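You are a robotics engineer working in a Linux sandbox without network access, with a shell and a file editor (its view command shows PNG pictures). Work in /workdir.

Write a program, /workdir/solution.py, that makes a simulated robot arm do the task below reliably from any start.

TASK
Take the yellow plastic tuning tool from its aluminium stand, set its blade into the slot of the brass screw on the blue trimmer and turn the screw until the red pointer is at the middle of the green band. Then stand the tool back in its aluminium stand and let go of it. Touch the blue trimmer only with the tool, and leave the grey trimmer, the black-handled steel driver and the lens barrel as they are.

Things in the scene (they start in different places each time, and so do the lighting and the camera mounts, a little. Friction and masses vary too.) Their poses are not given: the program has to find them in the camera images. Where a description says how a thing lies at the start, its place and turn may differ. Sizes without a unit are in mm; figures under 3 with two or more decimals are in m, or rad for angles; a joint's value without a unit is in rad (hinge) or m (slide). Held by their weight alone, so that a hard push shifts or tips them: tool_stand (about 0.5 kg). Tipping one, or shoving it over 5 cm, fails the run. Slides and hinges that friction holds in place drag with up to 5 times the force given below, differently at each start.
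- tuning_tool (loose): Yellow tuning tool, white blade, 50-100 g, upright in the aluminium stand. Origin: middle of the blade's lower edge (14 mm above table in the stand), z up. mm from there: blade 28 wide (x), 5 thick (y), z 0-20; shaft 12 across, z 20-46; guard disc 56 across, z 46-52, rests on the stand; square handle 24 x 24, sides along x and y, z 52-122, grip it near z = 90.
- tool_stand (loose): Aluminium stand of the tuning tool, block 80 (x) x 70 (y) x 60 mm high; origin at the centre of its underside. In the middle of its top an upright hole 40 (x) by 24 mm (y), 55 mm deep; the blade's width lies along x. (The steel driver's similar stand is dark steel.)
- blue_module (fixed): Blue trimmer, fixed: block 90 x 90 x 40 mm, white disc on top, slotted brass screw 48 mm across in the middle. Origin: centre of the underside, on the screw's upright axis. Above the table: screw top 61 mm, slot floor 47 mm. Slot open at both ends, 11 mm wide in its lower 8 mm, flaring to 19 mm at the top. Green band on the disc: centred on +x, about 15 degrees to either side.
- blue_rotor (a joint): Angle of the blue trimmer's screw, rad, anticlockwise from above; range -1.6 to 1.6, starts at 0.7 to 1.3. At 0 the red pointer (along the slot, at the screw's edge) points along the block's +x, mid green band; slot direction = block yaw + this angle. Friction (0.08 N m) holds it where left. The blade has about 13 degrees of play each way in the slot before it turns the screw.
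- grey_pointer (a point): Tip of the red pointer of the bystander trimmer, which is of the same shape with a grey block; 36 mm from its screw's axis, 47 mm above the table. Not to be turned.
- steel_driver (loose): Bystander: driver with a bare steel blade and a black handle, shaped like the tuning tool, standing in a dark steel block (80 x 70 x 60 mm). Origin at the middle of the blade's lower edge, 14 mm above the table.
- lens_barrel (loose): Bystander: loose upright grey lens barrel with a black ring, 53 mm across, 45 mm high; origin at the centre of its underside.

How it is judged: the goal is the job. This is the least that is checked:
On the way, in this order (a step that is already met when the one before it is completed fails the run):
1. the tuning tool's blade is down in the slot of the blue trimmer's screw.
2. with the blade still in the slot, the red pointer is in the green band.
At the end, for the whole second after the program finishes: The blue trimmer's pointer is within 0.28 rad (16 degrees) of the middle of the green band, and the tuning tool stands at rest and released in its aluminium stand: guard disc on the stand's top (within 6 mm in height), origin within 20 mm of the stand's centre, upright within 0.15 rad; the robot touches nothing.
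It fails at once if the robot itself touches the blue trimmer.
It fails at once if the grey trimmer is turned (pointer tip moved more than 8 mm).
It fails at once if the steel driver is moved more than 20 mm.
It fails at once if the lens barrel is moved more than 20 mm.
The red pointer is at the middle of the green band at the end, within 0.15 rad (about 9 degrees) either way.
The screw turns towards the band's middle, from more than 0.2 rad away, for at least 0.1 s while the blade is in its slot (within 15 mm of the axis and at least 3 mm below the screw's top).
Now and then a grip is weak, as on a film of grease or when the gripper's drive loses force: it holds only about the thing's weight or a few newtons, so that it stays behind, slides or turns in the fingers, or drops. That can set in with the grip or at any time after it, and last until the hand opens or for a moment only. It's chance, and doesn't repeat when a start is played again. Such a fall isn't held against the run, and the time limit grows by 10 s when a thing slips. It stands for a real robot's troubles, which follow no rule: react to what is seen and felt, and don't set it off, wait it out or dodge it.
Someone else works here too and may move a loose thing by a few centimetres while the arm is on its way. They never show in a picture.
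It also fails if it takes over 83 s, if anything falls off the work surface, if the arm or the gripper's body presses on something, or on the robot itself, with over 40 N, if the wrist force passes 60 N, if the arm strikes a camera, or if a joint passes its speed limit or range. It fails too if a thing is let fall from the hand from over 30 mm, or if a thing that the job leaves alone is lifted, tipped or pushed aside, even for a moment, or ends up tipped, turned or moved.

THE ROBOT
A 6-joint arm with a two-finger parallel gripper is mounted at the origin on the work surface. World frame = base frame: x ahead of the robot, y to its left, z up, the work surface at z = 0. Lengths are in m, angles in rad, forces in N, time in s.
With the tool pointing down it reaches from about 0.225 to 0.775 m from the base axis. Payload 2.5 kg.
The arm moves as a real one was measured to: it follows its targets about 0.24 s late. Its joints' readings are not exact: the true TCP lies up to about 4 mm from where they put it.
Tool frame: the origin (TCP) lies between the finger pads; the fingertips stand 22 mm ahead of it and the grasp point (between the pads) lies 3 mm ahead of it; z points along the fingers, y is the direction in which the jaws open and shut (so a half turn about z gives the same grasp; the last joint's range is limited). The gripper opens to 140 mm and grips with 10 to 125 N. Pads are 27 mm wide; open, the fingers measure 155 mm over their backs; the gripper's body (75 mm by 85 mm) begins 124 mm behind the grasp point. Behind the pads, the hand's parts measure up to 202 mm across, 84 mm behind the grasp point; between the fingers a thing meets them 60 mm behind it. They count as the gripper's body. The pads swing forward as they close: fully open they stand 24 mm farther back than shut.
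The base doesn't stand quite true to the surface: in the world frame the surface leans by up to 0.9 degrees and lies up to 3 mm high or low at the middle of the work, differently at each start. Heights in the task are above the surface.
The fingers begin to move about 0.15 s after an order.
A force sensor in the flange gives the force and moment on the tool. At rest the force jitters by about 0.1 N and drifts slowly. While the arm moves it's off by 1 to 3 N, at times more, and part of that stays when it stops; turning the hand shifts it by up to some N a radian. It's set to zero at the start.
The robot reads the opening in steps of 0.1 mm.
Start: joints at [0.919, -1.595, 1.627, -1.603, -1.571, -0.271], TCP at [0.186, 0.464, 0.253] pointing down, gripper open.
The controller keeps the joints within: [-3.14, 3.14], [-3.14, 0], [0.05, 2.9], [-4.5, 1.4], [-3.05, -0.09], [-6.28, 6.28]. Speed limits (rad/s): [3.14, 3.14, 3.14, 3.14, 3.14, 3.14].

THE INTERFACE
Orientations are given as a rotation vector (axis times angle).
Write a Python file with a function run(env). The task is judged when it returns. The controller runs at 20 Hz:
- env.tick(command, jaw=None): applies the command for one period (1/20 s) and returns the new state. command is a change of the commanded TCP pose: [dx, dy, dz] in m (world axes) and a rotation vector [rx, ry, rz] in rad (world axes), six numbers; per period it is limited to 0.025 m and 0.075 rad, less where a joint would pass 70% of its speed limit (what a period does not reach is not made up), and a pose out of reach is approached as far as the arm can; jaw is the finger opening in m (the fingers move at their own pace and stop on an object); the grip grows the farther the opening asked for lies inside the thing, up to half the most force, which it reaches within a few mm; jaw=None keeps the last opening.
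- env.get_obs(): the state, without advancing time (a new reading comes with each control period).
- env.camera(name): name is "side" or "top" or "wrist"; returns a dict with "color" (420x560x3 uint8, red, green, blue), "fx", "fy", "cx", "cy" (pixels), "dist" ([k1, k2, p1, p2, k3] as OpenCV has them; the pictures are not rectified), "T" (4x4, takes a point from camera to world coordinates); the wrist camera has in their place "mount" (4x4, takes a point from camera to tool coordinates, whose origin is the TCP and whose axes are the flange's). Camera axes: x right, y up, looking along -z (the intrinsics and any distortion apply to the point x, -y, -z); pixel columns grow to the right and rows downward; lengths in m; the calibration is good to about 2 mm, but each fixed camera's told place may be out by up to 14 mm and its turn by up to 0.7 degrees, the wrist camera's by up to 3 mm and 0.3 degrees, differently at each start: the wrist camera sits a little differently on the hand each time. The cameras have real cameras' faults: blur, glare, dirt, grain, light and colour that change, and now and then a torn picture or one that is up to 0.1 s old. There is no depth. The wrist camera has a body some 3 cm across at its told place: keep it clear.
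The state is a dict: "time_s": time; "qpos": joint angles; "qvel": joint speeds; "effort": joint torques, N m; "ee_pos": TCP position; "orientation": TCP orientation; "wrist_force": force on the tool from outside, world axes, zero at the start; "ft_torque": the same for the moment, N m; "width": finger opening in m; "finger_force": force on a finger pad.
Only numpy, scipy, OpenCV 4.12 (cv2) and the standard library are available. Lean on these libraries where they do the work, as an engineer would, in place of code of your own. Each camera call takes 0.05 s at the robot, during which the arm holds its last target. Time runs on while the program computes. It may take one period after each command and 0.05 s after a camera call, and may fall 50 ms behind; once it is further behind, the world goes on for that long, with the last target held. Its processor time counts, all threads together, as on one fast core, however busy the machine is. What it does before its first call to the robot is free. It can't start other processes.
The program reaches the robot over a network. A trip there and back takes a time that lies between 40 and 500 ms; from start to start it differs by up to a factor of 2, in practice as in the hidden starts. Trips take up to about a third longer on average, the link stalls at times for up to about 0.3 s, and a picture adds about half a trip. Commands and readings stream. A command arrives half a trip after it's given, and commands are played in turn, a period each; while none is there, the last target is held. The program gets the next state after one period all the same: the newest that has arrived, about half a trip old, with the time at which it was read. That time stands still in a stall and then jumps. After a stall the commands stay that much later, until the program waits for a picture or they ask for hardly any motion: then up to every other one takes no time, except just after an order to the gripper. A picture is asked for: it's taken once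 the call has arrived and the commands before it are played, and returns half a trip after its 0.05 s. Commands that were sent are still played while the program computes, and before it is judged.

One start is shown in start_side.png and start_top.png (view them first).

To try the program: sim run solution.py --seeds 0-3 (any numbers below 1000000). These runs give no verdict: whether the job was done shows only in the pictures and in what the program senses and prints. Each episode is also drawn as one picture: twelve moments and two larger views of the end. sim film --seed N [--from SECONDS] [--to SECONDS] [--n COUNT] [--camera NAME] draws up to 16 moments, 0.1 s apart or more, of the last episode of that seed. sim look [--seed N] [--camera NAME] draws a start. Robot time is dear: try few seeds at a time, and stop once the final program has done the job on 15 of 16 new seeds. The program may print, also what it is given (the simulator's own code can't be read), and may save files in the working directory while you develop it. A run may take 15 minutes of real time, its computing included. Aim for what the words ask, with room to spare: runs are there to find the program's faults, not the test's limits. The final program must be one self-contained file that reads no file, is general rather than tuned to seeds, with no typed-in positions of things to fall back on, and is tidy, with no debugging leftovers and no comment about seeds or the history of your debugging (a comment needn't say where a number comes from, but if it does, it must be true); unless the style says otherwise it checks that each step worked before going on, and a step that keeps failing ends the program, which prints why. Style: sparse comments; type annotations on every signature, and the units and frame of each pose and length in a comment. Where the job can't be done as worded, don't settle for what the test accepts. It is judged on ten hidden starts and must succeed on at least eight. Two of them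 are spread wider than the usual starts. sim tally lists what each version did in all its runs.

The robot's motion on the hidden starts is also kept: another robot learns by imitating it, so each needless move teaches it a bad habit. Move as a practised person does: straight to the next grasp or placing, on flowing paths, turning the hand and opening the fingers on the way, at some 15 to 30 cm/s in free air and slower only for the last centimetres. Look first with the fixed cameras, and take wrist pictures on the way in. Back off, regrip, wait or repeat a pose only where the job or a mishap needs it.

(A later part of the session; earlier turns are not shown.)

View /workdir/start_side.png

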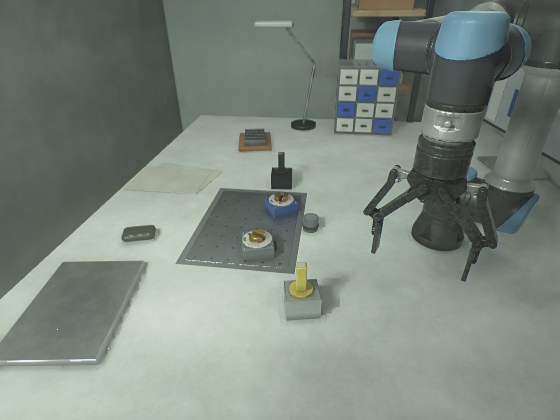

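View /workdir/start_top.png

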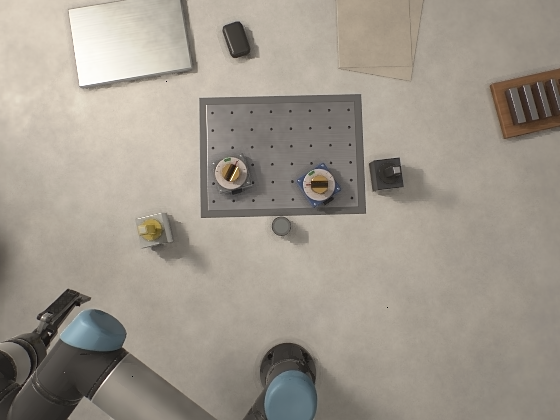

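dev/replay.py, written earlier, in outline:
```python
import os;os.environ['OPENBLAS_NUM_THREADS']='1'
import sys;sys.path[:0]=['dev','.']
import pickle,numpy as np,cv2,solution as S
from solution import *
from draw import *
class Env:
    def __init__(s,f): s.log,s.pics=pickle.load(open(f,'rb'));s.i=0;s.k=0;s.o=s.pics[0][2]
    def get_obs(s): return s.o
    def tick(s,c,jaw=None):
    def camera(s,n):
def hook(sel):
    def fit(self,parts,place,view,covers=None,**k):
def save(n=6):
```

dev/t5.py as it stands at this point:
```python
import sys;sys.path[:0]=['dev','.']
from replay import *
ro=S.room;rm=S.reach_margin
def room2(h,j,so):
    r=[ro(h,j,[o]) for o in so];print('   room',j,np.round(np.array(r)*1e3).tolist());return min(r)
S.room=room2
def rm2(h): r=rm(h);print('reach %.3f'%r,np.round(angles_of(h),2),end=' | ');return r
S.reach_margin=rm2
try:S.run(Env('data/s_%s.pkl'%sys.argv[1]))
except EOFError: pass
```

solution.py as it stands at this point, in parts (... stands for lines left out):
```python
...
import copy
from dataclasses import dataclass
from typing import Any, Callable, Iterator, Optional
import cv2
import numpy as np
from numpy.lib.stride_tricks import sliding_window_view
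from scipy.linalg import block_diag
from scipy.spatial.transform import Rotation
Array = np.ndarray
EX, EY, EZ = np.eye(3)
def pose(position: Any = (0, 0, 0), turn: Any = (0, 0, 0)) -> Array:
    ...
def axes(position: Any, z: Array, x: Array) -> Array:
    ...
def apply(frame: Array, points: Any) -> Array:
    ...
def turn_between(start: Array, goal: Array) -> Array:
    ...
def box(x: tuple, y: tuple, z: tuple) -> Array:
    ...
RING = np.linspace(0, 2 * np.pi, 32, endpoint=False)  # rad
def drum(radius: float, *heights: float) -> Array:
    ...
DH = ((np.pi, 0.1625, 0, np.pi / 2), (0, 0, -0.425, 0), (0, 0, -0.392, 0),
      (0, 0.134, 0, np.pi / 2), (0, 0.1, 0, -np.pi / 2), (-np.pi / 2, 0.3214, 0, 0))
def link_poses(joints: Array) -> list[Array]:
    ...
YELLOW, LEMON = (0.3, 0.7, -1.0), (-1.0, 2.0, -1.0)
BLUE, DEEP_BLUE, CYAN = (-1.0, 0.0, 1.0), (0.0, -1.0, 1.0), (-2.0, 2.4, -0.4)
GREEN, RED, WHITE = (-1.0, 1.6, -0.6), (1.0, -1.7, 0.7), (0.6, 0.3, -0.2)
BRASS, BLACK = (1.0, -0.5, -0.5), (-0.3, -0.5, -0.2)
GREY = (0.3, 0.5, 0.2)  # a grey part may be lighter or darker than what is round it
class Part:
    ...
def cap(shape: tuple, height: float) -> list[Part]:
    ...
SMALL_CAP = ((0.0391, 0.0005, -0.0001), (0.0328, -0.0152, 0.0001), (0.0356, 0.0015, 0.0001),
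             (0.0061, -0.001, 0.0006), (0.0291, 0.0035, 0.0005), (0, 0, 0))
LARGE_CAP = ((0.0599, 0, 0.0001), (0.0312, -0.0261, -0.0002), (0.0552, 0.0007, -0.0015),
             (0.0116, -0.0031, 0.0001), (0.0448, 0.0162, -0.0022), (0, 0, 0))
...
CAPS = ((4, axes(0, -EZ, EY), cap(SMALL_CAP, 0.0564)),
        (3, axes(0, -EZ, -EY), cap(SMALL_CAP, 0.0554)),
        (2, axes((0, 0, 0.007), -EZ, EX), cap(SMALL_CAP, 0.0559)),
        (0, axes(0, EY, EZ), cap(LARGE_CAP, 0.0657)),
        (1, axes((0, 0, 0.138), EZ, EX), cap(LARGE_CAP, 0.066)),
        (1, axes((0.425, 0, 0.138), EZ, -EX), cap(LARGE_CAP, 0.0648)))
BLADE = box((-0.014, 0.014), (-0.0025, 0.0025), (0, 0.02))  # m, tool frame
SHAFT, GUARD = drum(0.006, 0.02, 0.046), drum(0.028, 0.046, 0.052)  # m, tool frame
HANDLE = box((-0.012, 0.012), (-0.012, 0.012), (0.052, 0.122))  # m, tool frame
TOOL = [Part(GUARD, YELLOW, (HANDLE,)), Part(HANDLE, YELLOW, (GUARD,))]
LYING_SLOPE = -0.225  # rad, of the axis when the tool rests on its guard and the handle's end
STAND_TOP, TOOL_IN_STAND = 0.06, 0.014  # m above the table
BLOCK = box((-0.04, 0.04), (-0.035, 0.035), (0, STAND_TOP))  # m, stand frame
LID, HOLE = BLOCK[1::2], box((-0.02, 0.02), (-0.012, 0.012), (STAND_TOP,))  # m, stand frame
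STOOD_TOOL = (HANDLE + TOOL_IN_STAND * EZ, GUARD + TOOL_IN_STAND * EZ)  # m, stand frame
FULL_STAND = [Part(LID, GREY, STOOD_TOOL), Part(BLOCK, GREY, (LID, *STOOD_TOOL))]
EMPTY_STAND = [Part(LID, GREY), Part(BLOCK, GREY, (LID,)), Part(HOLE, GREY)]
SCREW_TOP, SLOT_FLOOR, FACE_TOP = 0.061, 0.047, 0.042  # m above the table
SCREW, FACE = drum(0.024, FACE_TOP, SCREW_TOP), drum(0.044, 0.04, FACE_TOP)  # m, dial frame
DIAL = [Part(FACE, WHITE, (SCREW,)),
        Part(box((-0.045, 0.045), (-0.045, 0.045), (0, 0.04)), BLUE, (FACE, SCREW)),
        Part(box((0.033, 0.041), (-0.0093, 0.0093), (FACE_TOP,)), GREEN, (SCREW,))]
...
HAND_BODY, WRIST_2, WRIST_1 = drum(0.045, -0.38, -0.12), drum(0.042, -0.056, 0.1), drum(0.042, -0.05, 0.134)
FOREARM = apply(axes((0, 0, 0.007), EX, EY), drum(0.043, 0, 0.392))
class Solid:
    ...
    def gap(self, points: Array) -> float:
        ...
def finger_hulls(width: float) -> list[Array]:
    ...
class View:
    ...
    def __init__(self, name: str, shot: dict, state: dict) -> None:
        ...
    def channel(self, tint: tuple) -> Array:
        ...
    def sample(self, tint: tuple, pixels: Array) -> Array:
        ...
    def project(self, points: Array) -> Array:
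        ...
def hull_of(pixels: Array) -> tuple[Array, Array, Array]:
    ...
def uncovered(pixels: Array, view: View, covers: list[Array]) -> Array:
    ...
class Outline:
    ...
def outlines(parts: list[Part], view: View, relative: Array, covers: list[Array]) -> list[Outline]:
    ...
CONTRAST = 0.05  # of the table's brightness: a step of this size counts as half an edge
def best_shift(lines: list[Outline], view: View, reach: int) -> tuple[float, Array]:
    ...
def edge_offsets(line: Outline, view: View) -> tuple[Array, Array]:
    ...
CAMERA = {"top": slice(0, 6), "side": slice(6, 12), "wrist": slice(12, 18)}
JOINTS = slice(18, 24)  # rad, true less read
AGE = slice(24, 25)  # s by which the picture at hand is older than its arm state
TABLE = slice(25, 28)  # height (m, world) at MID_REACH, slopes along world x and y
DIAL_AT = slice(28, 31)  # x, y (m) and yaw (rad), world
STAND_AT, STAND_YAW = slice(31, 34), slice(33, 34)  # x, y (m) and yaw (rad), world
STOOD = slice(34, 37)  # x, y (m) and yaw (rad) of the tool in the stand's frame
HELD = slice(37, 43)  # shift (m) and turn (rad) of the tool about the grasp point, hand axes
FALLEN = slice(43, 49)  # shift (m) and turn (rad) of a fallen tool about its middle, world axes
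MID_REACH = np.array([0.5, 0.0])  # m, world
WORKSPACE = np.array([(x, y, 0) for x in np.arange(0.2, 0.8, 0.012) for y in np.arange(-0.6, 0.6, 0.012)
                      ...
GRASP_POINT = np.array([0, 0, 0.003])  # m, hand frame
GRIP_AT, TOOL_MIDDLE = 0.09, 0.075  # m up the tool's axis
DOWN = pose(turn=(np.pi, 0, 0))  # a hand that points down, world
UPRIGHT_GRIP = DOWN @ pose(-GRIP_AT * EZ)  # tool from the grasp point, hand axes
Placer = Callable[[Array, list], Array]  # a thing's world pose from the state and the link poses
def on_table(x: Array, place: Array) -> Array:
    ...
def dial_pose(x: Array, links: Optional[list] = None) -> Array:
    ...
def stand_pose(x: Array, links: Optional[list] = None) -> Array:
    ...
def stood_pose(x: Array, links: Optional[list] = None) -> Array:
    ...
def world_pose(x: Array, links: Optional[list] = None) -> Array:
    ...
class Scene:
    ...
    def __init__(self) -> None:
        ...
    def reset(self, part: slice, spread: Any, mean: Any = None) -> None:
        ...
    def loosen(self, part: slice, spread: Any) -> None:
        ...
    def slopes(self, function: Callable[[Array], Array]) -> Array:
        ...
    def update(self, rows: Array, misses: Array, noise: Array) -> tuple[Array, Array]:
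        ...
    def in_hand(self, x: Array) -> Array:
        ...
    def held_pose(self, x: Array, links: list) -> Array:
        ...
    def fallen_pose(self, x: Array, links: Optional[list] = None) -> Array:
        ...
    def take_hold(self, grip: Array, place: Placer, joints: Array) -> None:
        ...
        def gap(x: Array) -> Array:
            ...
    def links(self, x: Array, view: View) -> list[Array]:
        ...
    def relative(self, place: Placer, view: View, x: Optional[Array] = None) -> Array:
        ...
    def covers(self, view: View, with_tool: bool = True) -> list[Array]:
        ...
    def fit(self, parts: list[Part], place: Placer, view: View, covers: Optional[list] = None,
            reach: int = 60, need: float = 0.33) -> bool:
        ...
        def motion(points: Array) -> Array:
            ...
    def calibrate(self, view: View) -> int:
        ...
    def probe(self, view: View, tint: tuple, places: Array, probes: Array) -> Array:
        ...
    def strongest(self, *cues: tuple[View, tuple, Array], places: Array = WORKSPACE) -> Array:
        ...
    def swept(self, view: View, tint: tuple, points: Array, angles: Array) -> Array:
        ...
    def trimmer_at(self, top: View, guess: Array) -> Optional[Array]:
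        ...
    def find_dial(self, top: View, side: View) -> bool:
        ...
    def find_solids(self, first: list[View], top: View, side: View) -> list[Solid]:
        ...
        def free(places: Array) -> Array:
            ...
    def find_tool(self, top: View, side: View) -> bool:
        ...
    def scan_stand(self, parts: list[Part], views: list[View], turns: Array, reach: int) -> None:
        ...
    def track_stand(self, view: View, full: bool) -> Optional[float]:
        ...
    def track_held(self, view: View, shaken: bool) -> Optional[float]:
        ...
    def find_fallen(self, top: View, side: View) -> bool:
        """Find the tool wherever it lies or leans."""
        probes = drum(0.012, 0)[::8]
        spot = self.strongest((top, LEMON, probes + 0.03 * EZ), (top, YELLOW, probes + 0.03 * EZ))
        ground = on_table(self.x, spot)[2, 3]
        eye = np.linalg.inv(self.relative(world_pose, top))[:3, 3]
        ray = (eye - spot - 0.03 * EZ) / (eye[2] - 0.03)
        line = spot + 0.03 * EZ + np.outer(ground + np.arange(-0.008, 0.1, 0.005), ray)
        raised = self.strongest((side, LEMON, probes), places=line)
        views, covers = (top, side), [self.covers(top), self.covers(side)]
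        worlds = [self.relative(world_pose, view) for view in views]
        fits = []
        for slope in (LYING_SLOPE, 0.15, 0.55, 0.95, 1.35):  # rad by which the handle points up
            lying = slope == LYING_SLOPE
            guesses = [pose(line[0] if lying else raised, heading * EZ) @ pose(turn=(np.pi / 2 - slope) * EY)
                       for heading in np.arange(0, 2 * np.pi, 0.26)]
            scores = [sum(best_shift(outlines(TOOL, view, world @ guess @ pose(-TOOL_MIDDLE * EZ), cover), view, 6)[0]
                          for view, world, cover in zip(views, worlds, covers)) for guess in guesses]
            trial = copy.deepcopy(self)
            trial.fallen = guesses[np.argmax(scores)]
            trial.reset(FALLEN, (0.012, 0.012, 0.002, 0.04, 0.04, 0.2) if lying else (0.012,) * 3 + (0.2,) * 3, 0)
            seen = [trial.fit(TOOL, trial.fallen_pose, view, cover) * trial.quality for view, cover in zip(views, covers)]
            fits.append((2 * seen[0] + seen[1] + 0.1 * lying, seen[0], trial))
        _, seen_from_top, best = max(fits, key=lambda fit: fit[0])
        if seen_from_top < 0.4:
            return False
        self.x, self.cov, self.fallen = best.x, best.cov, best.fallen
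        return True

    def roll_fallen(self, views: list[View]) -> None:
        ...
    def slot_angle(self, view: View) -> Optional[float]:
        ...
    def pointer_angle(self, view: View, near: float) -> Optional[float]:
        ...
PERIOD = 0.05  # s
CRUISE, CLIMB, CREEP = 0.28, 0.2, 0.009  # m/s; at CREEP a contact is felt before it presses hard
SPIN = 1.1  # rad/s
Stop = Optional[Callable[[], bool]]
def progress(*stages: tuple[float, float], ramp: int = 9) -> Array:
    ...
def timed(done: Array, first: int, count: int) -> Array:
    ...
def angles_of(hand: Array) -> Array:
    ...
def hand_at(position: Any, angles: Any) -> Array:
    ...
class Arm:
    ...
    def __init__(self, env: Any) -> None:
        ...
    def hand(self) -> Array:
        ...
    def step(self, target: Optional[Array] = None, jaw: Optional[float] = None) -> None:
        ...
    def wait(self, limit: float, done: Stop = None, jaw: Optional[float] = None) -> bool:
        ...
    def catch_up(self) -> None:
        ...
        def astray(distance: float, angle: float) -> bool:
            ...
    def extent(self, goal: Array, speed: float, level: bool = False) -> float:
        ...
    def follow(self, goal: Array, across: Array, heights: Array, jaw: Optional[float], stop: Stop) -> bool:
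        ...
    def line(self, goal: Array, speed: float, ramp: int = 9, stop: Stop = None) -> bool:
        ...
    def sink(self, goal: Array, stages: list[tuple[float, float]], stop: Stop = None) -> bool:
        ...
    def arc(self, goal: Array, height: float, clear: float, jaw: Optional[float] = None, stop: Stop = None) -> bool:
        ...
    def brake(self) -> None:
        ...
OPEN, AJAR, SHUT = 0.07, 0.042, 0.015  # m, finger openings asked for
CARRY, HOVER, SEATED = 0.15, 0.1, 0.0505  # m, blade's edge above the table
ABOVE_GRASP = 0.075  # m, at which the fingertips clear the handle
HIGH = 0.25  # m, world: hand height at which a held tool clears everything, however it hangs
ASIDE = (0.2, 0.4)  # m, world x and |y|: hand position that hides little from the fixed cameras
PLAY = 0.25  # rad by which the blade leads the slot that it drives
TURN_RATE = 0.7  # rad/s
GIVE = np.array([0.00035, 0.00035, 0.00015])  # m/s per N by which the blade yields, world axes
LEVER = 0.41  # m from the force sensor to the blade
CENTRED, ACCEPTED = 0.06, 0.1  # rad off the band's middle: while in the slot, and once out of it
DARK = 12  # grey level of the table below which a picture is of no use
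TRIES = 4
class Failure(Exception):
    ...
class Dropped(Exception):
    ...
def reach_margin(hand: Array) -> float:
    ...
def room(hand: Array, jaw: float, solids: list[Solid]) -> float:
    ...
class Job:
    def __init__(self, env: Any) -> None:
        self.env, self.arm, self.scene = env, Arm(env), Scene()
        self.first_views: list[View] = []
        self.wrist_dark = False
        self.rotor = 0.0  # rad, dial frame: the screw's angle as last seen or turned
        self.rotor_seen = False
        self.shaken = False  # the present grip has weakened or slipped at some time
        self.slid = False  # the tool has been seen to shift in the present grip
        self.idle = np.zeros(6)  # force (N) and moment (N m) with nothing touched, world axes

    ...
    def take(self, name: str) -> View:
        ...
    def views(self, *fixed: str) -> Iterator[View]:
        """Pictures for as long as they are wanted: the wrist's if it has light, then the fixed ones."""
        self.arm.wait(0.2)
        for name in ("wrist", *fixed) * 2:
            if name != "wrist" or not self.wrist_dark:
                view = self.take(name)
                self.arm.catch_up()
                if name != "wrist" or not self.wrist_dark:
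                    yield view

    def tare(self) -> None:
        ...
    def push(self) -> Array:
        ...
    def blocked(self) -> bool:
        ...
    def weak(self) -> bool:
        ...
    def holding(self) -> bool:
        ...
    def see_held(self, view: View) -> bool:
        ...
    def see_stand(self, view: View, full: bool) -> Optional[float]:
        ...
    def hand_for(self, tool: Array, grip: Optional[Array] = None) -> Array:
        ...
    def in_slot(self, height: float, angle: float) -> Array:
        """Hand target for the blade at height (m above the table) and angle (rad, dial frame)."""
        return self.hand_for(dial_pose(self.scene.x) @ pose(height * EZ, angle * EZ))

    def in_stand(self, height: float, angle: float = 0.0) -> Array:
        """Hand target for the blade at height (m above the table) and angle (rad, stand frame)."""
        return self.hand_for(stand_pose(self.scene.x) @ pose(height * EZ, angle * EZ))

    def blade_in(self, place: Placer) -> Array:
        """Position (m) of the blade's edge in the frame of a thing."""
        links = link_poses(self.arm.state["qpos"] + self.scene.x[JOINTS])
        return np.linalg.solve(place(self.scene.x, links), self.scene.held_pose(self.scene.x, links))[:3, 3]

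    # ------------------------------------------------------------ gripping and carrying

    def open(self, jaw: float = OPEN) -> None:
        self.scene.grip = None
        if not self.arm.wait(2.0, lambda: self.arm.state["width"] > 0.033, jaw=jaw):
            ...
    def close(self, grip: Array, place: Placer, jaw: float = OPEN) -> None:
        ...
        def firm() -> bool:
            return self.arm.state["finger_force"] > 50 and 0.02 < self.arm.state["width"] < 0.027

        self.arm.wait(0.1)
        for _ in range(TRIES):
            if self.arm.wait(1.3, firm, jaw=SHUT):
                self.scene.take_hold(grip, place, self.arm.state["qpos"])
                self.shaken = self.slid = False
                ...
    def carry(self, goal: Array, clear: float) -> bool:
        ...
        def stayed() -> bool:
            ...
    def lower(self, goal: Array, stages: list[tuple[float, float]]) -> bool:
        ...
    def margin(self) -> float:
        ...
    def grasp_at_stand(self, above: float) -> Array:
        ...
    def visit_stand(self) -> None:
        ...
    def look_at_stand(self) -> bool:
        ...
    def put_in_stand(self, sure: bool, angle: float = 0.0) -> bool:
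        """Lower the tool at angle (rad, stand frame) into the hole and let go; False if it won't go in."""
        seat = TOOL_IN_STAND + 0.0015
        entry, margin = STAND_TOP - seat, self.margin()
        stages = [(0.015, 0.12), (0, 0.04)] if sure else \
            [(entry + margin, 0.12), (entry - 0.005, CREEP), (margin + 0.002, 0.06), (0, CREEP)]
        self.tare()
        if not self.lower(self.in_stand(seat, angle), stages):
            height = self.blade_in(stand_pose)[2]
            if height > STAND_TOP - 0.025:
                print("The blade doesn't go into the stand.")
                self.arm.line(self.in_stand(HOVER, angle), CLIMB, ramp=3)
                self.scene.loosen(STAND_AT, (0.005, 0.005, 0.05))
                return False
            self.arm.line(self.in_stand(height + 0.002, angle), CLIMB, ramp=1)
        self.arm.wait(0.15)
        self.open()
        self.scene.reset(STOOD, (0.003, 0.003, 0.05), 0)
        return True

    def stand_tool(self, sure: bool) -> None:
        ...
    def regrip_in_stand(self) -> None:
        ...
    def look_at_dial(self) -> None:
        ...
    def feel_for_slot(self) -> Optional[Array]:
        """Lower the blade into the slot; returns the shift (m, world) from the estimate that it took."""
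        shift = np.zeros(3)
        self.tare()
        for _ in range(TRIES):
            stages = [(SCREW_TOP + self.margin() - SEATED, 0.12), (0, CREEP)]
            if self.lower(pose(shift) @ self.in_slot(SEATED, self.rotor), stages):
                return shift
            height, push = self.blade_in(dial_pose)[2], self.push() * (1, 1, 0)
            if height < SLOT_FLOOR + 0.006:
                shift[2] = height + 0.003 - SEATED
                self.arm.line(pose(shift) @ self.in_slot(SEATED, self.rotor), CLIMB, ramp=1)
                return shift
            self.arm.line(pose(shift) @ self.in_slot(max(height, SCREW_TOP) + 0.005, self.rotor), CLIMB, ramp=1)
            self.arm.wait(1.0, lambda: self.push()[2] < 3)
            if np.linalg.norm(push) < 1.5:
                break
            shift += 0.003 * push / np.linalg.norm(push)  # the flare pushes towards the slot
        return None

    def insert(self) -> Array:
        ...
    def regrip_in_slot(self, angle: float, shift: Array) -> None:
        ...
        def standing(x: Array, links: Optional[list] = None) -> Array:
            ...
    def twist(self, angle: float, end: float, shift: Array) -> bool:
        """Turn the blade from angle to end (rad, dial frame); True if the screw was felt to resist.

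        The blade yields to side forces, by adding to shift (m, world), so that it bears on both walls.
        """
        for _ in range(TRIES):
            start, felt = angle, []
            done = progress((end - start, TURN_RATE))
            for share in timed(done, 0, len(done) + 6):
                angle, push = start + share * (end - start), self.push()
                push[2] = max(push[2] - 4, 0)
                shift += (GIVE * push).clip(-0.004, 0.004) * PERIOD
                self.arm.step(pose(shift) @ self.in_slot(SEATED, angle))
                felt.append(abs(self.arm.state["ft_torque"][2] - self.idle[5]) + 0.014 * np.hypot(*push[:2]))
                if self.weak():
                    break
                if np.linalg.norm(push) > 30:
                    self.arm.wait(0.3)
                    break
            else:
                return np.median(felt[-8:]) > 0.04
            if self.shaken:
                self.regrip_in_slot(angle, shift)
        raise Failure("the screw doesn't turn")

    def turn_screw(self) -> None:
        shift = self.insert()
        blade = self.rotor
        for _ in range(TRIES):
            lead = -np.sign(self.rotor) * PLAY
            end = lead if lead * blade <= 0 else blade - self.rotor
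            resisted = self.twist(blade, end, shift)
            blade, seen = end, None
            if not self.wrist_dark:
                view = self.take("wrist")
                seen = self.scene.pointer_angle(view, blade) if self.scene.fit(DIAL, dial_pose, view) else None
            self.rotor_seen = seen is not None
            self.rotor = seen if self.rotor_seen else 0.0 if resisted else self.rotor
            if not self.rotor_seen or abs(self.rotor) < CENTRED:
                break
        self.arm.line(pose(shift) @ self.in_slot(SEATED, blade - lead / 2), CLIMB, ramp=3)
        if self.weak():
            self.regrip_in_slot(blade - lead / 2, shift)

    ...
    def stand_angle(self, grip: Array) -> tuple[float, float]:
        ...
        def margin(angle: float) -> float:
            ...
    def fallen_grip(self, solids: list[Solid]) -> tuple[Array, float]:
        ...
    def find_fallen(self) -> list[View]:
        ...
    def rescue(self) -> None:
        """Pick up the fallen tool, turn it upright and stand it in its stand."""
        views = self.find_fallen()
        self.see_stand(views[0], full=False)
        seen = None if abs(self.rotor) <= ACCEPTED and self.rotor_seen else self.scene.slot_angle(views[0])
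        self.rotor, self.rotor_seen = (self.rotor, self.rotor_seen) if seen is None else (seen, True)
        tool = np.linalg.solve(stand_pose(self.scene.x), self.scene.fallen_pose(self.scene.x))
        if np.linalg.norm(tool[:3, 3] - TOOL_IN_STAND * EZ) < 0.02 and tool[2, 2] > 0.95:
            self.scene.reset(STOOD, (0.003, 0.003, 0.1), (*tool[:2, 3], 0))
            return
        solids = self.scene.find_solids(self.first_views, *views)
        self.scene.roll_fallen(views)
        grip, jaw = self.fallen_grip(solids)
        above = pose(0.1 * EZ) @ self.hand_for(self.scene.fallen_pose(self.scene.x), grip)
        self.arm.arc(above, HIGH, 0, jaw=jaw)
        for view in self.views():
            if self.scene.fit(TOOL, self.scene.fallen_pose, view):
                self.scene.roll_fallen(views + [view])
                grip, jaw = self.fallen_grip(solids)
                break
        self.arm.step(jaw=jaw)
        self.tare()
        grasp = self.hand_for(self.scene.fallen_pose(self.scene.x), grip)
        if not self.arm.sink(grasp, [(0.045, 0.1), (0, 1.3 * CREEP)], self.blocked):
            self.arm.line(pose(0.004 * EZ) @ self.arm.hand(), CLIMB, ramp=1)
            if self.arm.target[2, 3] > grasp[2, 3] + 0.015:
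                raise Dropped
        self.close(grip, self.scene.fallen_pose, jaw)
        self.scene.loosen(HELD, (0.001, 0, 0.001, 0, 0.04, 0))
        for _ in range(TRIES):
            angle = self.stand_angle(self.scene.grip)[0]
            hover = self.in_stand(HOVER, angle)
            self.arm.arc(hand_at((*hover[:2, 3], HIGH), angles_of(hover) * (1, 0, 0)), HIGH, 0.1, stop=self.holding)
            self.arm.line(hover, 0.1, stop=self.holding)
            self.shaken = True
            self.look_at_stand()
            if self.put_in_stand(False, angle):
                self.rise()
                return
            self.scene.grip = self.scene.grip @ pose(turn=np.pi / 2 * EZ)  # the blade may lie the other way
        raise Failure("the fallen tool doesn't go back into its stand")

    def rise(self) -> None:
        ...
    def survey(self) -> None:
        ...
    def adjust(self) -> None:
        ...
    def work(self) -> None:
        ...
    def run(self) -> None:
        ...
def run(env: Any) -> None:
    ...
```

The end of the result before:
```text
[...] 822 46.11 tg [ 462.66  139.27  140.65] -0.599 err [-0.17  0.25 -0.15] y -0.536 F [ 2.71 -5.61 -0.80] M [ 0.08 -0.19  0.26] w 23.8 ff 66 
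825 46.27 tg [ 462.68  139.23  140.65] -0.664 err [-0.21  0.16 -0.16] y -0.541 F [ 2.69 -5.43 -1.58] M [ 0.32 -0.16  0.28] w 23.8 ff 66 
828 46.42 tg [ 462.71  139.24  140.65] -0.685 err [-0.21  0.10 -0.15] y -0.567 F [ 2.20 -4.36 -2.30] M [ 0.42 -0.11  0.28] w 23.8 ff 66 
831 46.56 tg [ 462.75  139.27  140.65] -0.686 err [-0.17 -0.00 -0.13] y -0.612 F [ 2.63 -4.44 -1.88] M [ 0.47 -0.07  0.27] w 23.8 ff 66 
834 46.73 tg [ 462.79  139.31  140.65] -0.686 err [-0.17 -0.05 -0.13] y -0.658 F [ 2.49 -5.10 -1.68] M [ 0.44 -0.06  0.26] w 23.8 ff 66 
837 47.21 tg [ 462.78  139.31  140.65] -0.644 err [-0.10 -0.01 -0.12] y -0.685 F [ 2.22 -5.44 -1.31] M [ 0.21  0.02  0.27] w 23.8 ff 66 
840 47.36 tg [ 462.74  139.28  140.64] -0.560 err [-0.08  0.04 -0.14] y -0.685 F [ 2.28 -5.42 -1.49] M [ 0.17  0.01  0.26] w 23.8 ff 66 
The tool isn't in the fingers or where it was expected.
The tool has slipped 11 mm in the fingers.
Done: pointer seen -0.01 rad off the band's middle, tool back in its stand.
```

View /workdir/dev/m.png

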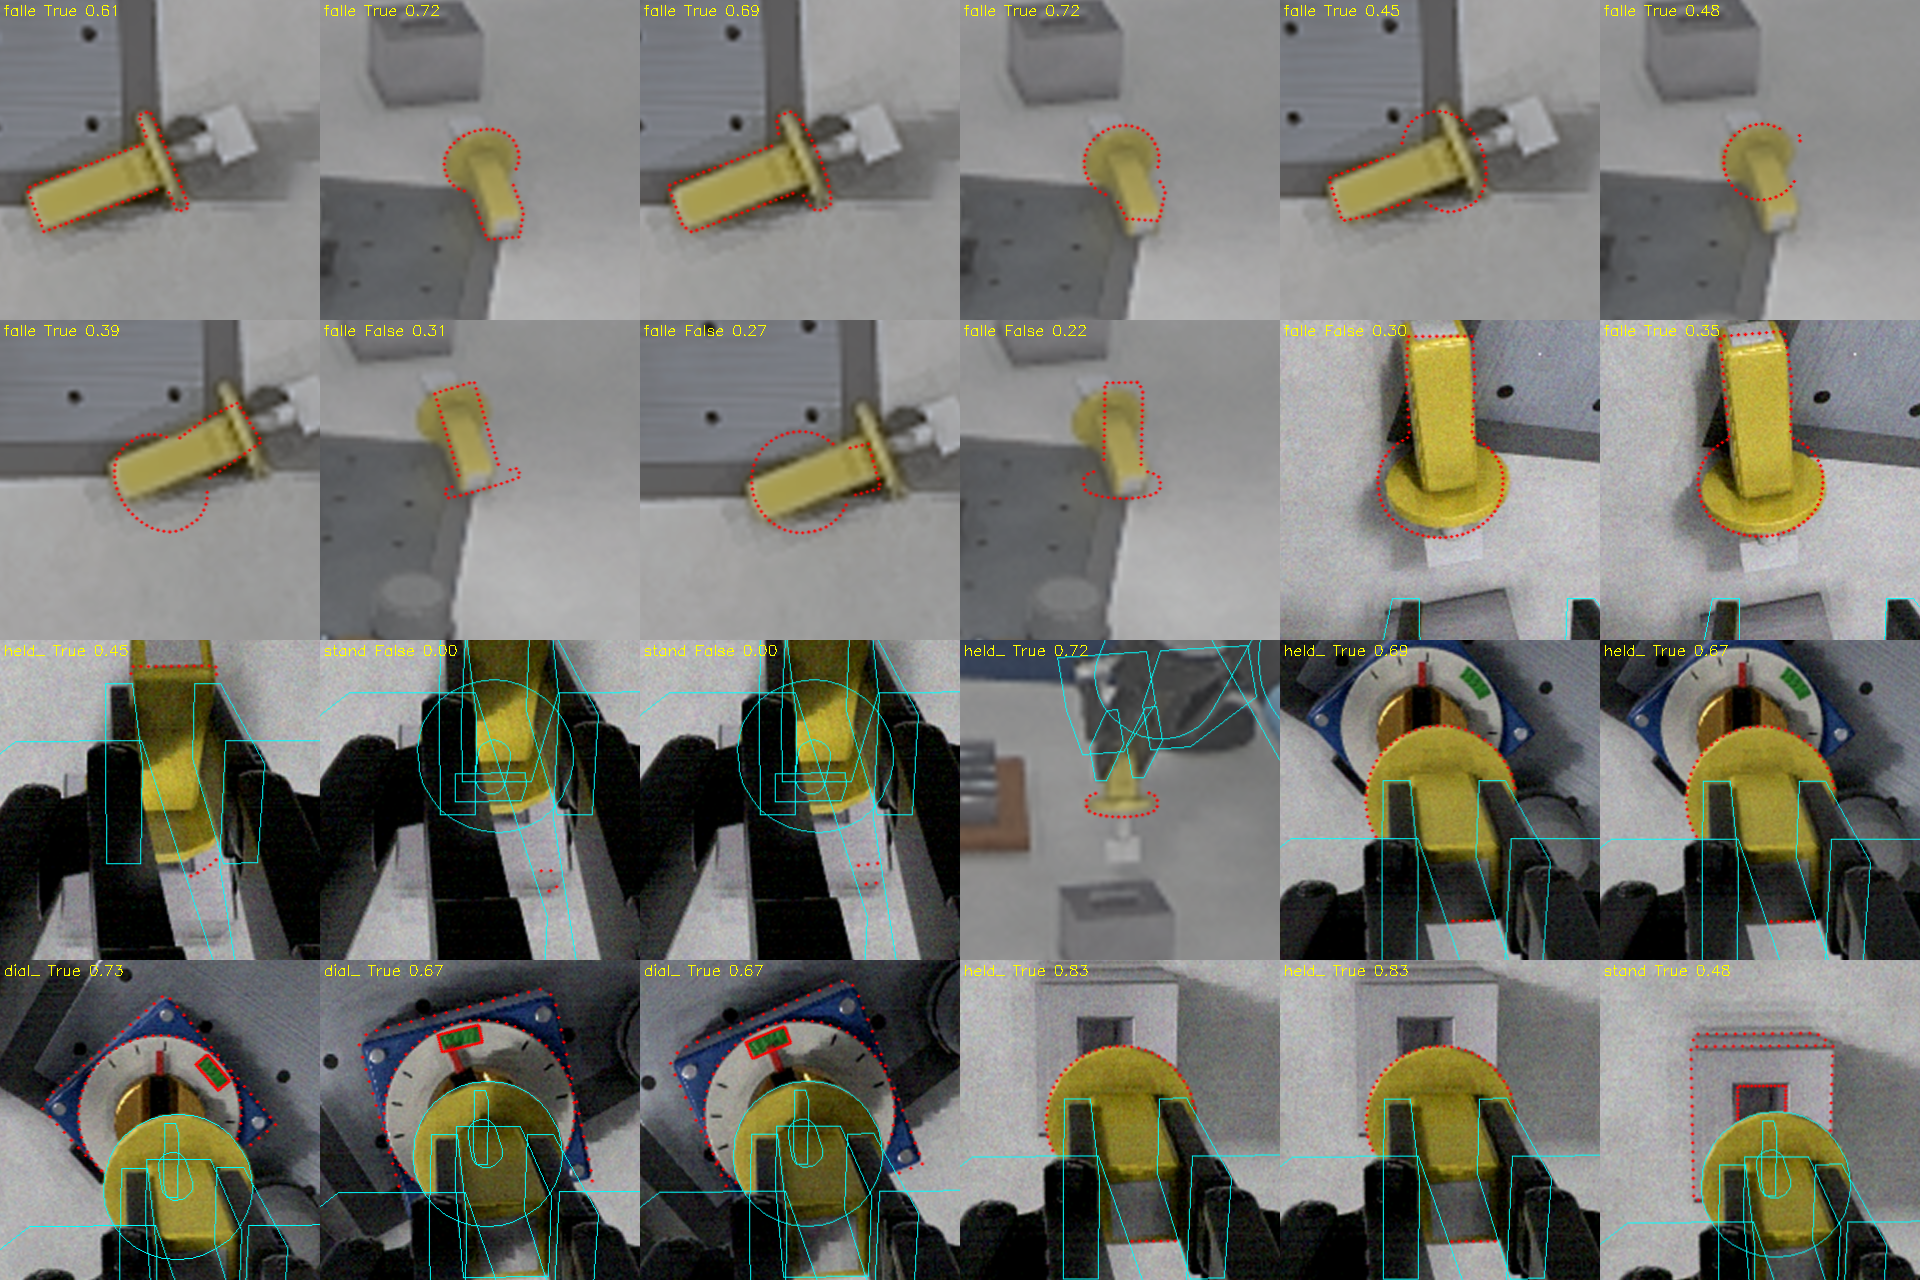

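```bash
cd /workdir; python3 - <<'E'
s=open('solution.py').read()
def rep(a,b):
    global s
    assert s.count(a)>=1,a
    s=s.replace(a,b)
rep("+ 0.1 * lying","+ 0.3 * lying")
rep('''        for name in ("wrist", *fixed) * 2:
''','''        leaning = self.scene.grip is not None and self.scene.grip[2, 2] > -0.9  # the fingers hide all then
        for name in (fixed if leaning else ("wrist", *fixed)) * 2:
''')
rep('''                self.rise()
                return
''','''                self.scene.loosen(STOOD, (0, 0, 0.15))
                self.rise()
                return
''')
rep('''        shift = self.insert()
        blade = self.rotor
        for _ in range(TRIES):
            lead = -np.sign(self.rotor) * PLAY
            end = lead if lead * blade <= 0 else blade - self.rotor
''','''        shift = self.insert()
        blade = self.rotor
        for _ in range(TRIES):
            lead = -np.sign(self.rotor) * PLAY
            fell_short = self.rotor_seen and abs(self.rotor) < 0.4 and lead * self.last_end > 0
            end = self.last_end = self.last_end - self.rotor if fell_short else lead
''')
rep("        self.shaken = False  #","        self.last_end = 0.0  # rad, dial frame: where the last turn in the present grip left the blade\n        self.shaken = False  #")
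rep("self.shaken = self.slid = False","self.shaken, self.slid, self.last_end = False, False, 0.0")
rep('''            if self.shaken:
                self.regrip_in_slot(angle, shift)
''','''            if self.shaken:
                tool = np.linalg.solve(dial_pose(self.scene.x), self.held())
                angle = np.arctan2(tool[1, 0], tool[0, 0])  # where the hand was when the grip gave way
                self.regrip_in_slot(angle, shift)
''')
rep('''    def blade_in(self, place: Placer) -> Array:
        """Position (m) of the blade's edge in the frame of a thing."""
        links = link_poses(self.arm.state["qpos"] + self.scene.x[JOINTS])
        return np.linalg.solve(place(self.scene.x, links), self.scene.held_pose(self.scene.x, links))[:3, 3]
''','''    def held_in(self, place: Placer) -> Array:
        """Pose of the held tool in the frame of a thing, by the newest joint readings."""
        links = link_poses(self.arm.state["qpos"] + self.scene.x[JOINTS])
        return np.linalg.solve(place(self.scene.x, links), self.scene.held_pose(self.scene.x, links))
''')
rep("np.linalg.solve(dial_pose(self.scene.x), self.held())","self.held_in(dial_pose)")
rep("self.blade_in(stand_pose)[2]","self.held_in(stand_pose)[2, 3]")
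rep("self.blade_in(dial_pose)[2]","self.held_in(dial_pose)[2, 3]")
open('solution.py','w').write(s)
E
cat > dev/t6.py <<'E'
import sys;sys.path[:0]=['dev','.']
from replay import *
import copy,time,io,contextlib
ot=Scene.track_stand;rng=np.random.default_rng(0);R=[]
def tr(self,view,full):
    base=copy.deepcopy(self);r=ot(self,view,full)
    if r is not None:
        out=[];tt=0
        for k in range(8):
            c=copy.deepcopy(base);a=k*np.pi/4+rng.uniform(0,.7);d=rng.uniform(.015,.05)
            c.x[STAND_AT]+=(d*np.cos(a),d*np.sin(a),rng.uniform(-.35,.35))
            t=time.process_time();m=ot(c,view,full);tt=max(tt,time.process_time()-t);e=(c.x-self.x)[STAND_AT]
            out.append('  none  ' if m is None else '%3.0f/%.2f'%(np.hypot(*e[:2])*1e3,abs(e[2])))
        fp=0
        for k in range(4):
            c=copy.deepcopy(base);c.x[STAND_AT][:2]+=np.array([np.cos(k*1.57),np.sin(k*1.57)])*.16;fp+=ot(c,view,full) is not None
        R.append('%s %-5s full=%d q%.2f t%.2f fp%d '%(cur,view.name,full,self.quality,tt,fp)+' '.join(out))
    return r
Scene.track_stand=tr
for cur in sys.argv[1:]:
    with contextlib.redirect_stdout(io.StringIO()):
        try:S.run(Env('data/s_%s.pkl'%cur))
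        except EOFError: pass
print('\n'.join(R))
E
python3 dev/t6.py 2 3 5 7 18 19 29d 12
```

```text
2 wrist full=1 q0.52 t0.09 fp0   1/0.00   3/0.01   2/0.00   3/0.00   2/0.00   2/0.00   2/0.01   2/0.00
2 wrist full=0 q0.45 t0.45 fp0   2/0.01   2/0.01   4/0.00   4/0.00   4/0.01   4/0.01   3/0.01  19/0.01
3 wrist full=1 q0.56 t0.09 fp0   2/0.00   2/0.00   2/0.00   2/0.00   2/0.00   1/0.00   1/0.00   1/0.00
3 wrist full=0 q0.48 t0.41 fp0   2/0.01   2/0.00   2/0.01   2/0.01   none     2/0.00   none     2/0.01
5 side  full=1 q0.57 t0.08 fp0   0/0.01   0/0.00   0/0.00   0/0.00   0/0.00   0/0.00   0/0.01   0/0.01
5 side  full=0 q0.59 t0.13 fp0   1/0.01   1/0.01   1/0.01   1/0.01   1/0.01   1/0.01   1/0.01   1/0.00
7 wrist full=1 q0.74 t0.06 fp0   2/0.00   3/0.01   2/0.01   3/0.01   3/0.01   2/0.00   2/0.00   3/0.01
7 wrist full=0 q0.69 t0.50 fp0   2/0.01   1/0.00   2/0.01   none     1/0.00   1/0.00   2/0.01   2/0.01
18 wrist full=1 q0.51 t0.11 fp0   3/0.01   3/0.00   3/0.01   2/0.05   3/0.00   3/0.00   3/0.00   1/0.05
18 wrist full=0 q0.49 t0.56 fp0   none     none     4/0.01   2/0.01   2/0.02   2/0.01   4/0.03   none  
19 wrist full=1 q0.52 t0.09 fp0   2/0.01   3/0.00   3/0.00   3/0.01   2/0.00   2/0.01   none     none  
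19 wrist full=0 q0.49 t0.48 fp0   3/0.01  29/0.07   none     5/0.01   5/0.01   5/0.01  32/0.01   3/0.00
29d wrist full=1 q0.41 t0.12 fp0   2/0.00   2/0.00   2/0.00   3/0.00   3/0.00   3/0.00   3/0.00   2/0.00
29d top   full=0 q0.70 t0.13 fp0   1/0.00   1/0.00   1/0.00   1/0.00   1/0.00   1/0.00   1/0.00   1/0.00
12 side  full=1 q0.38 t0.07 fp0   1/0.01   1/0.00   1/0.02   1/0.00   1/0.02   1/0.00   1/0.00   1/0.01
```

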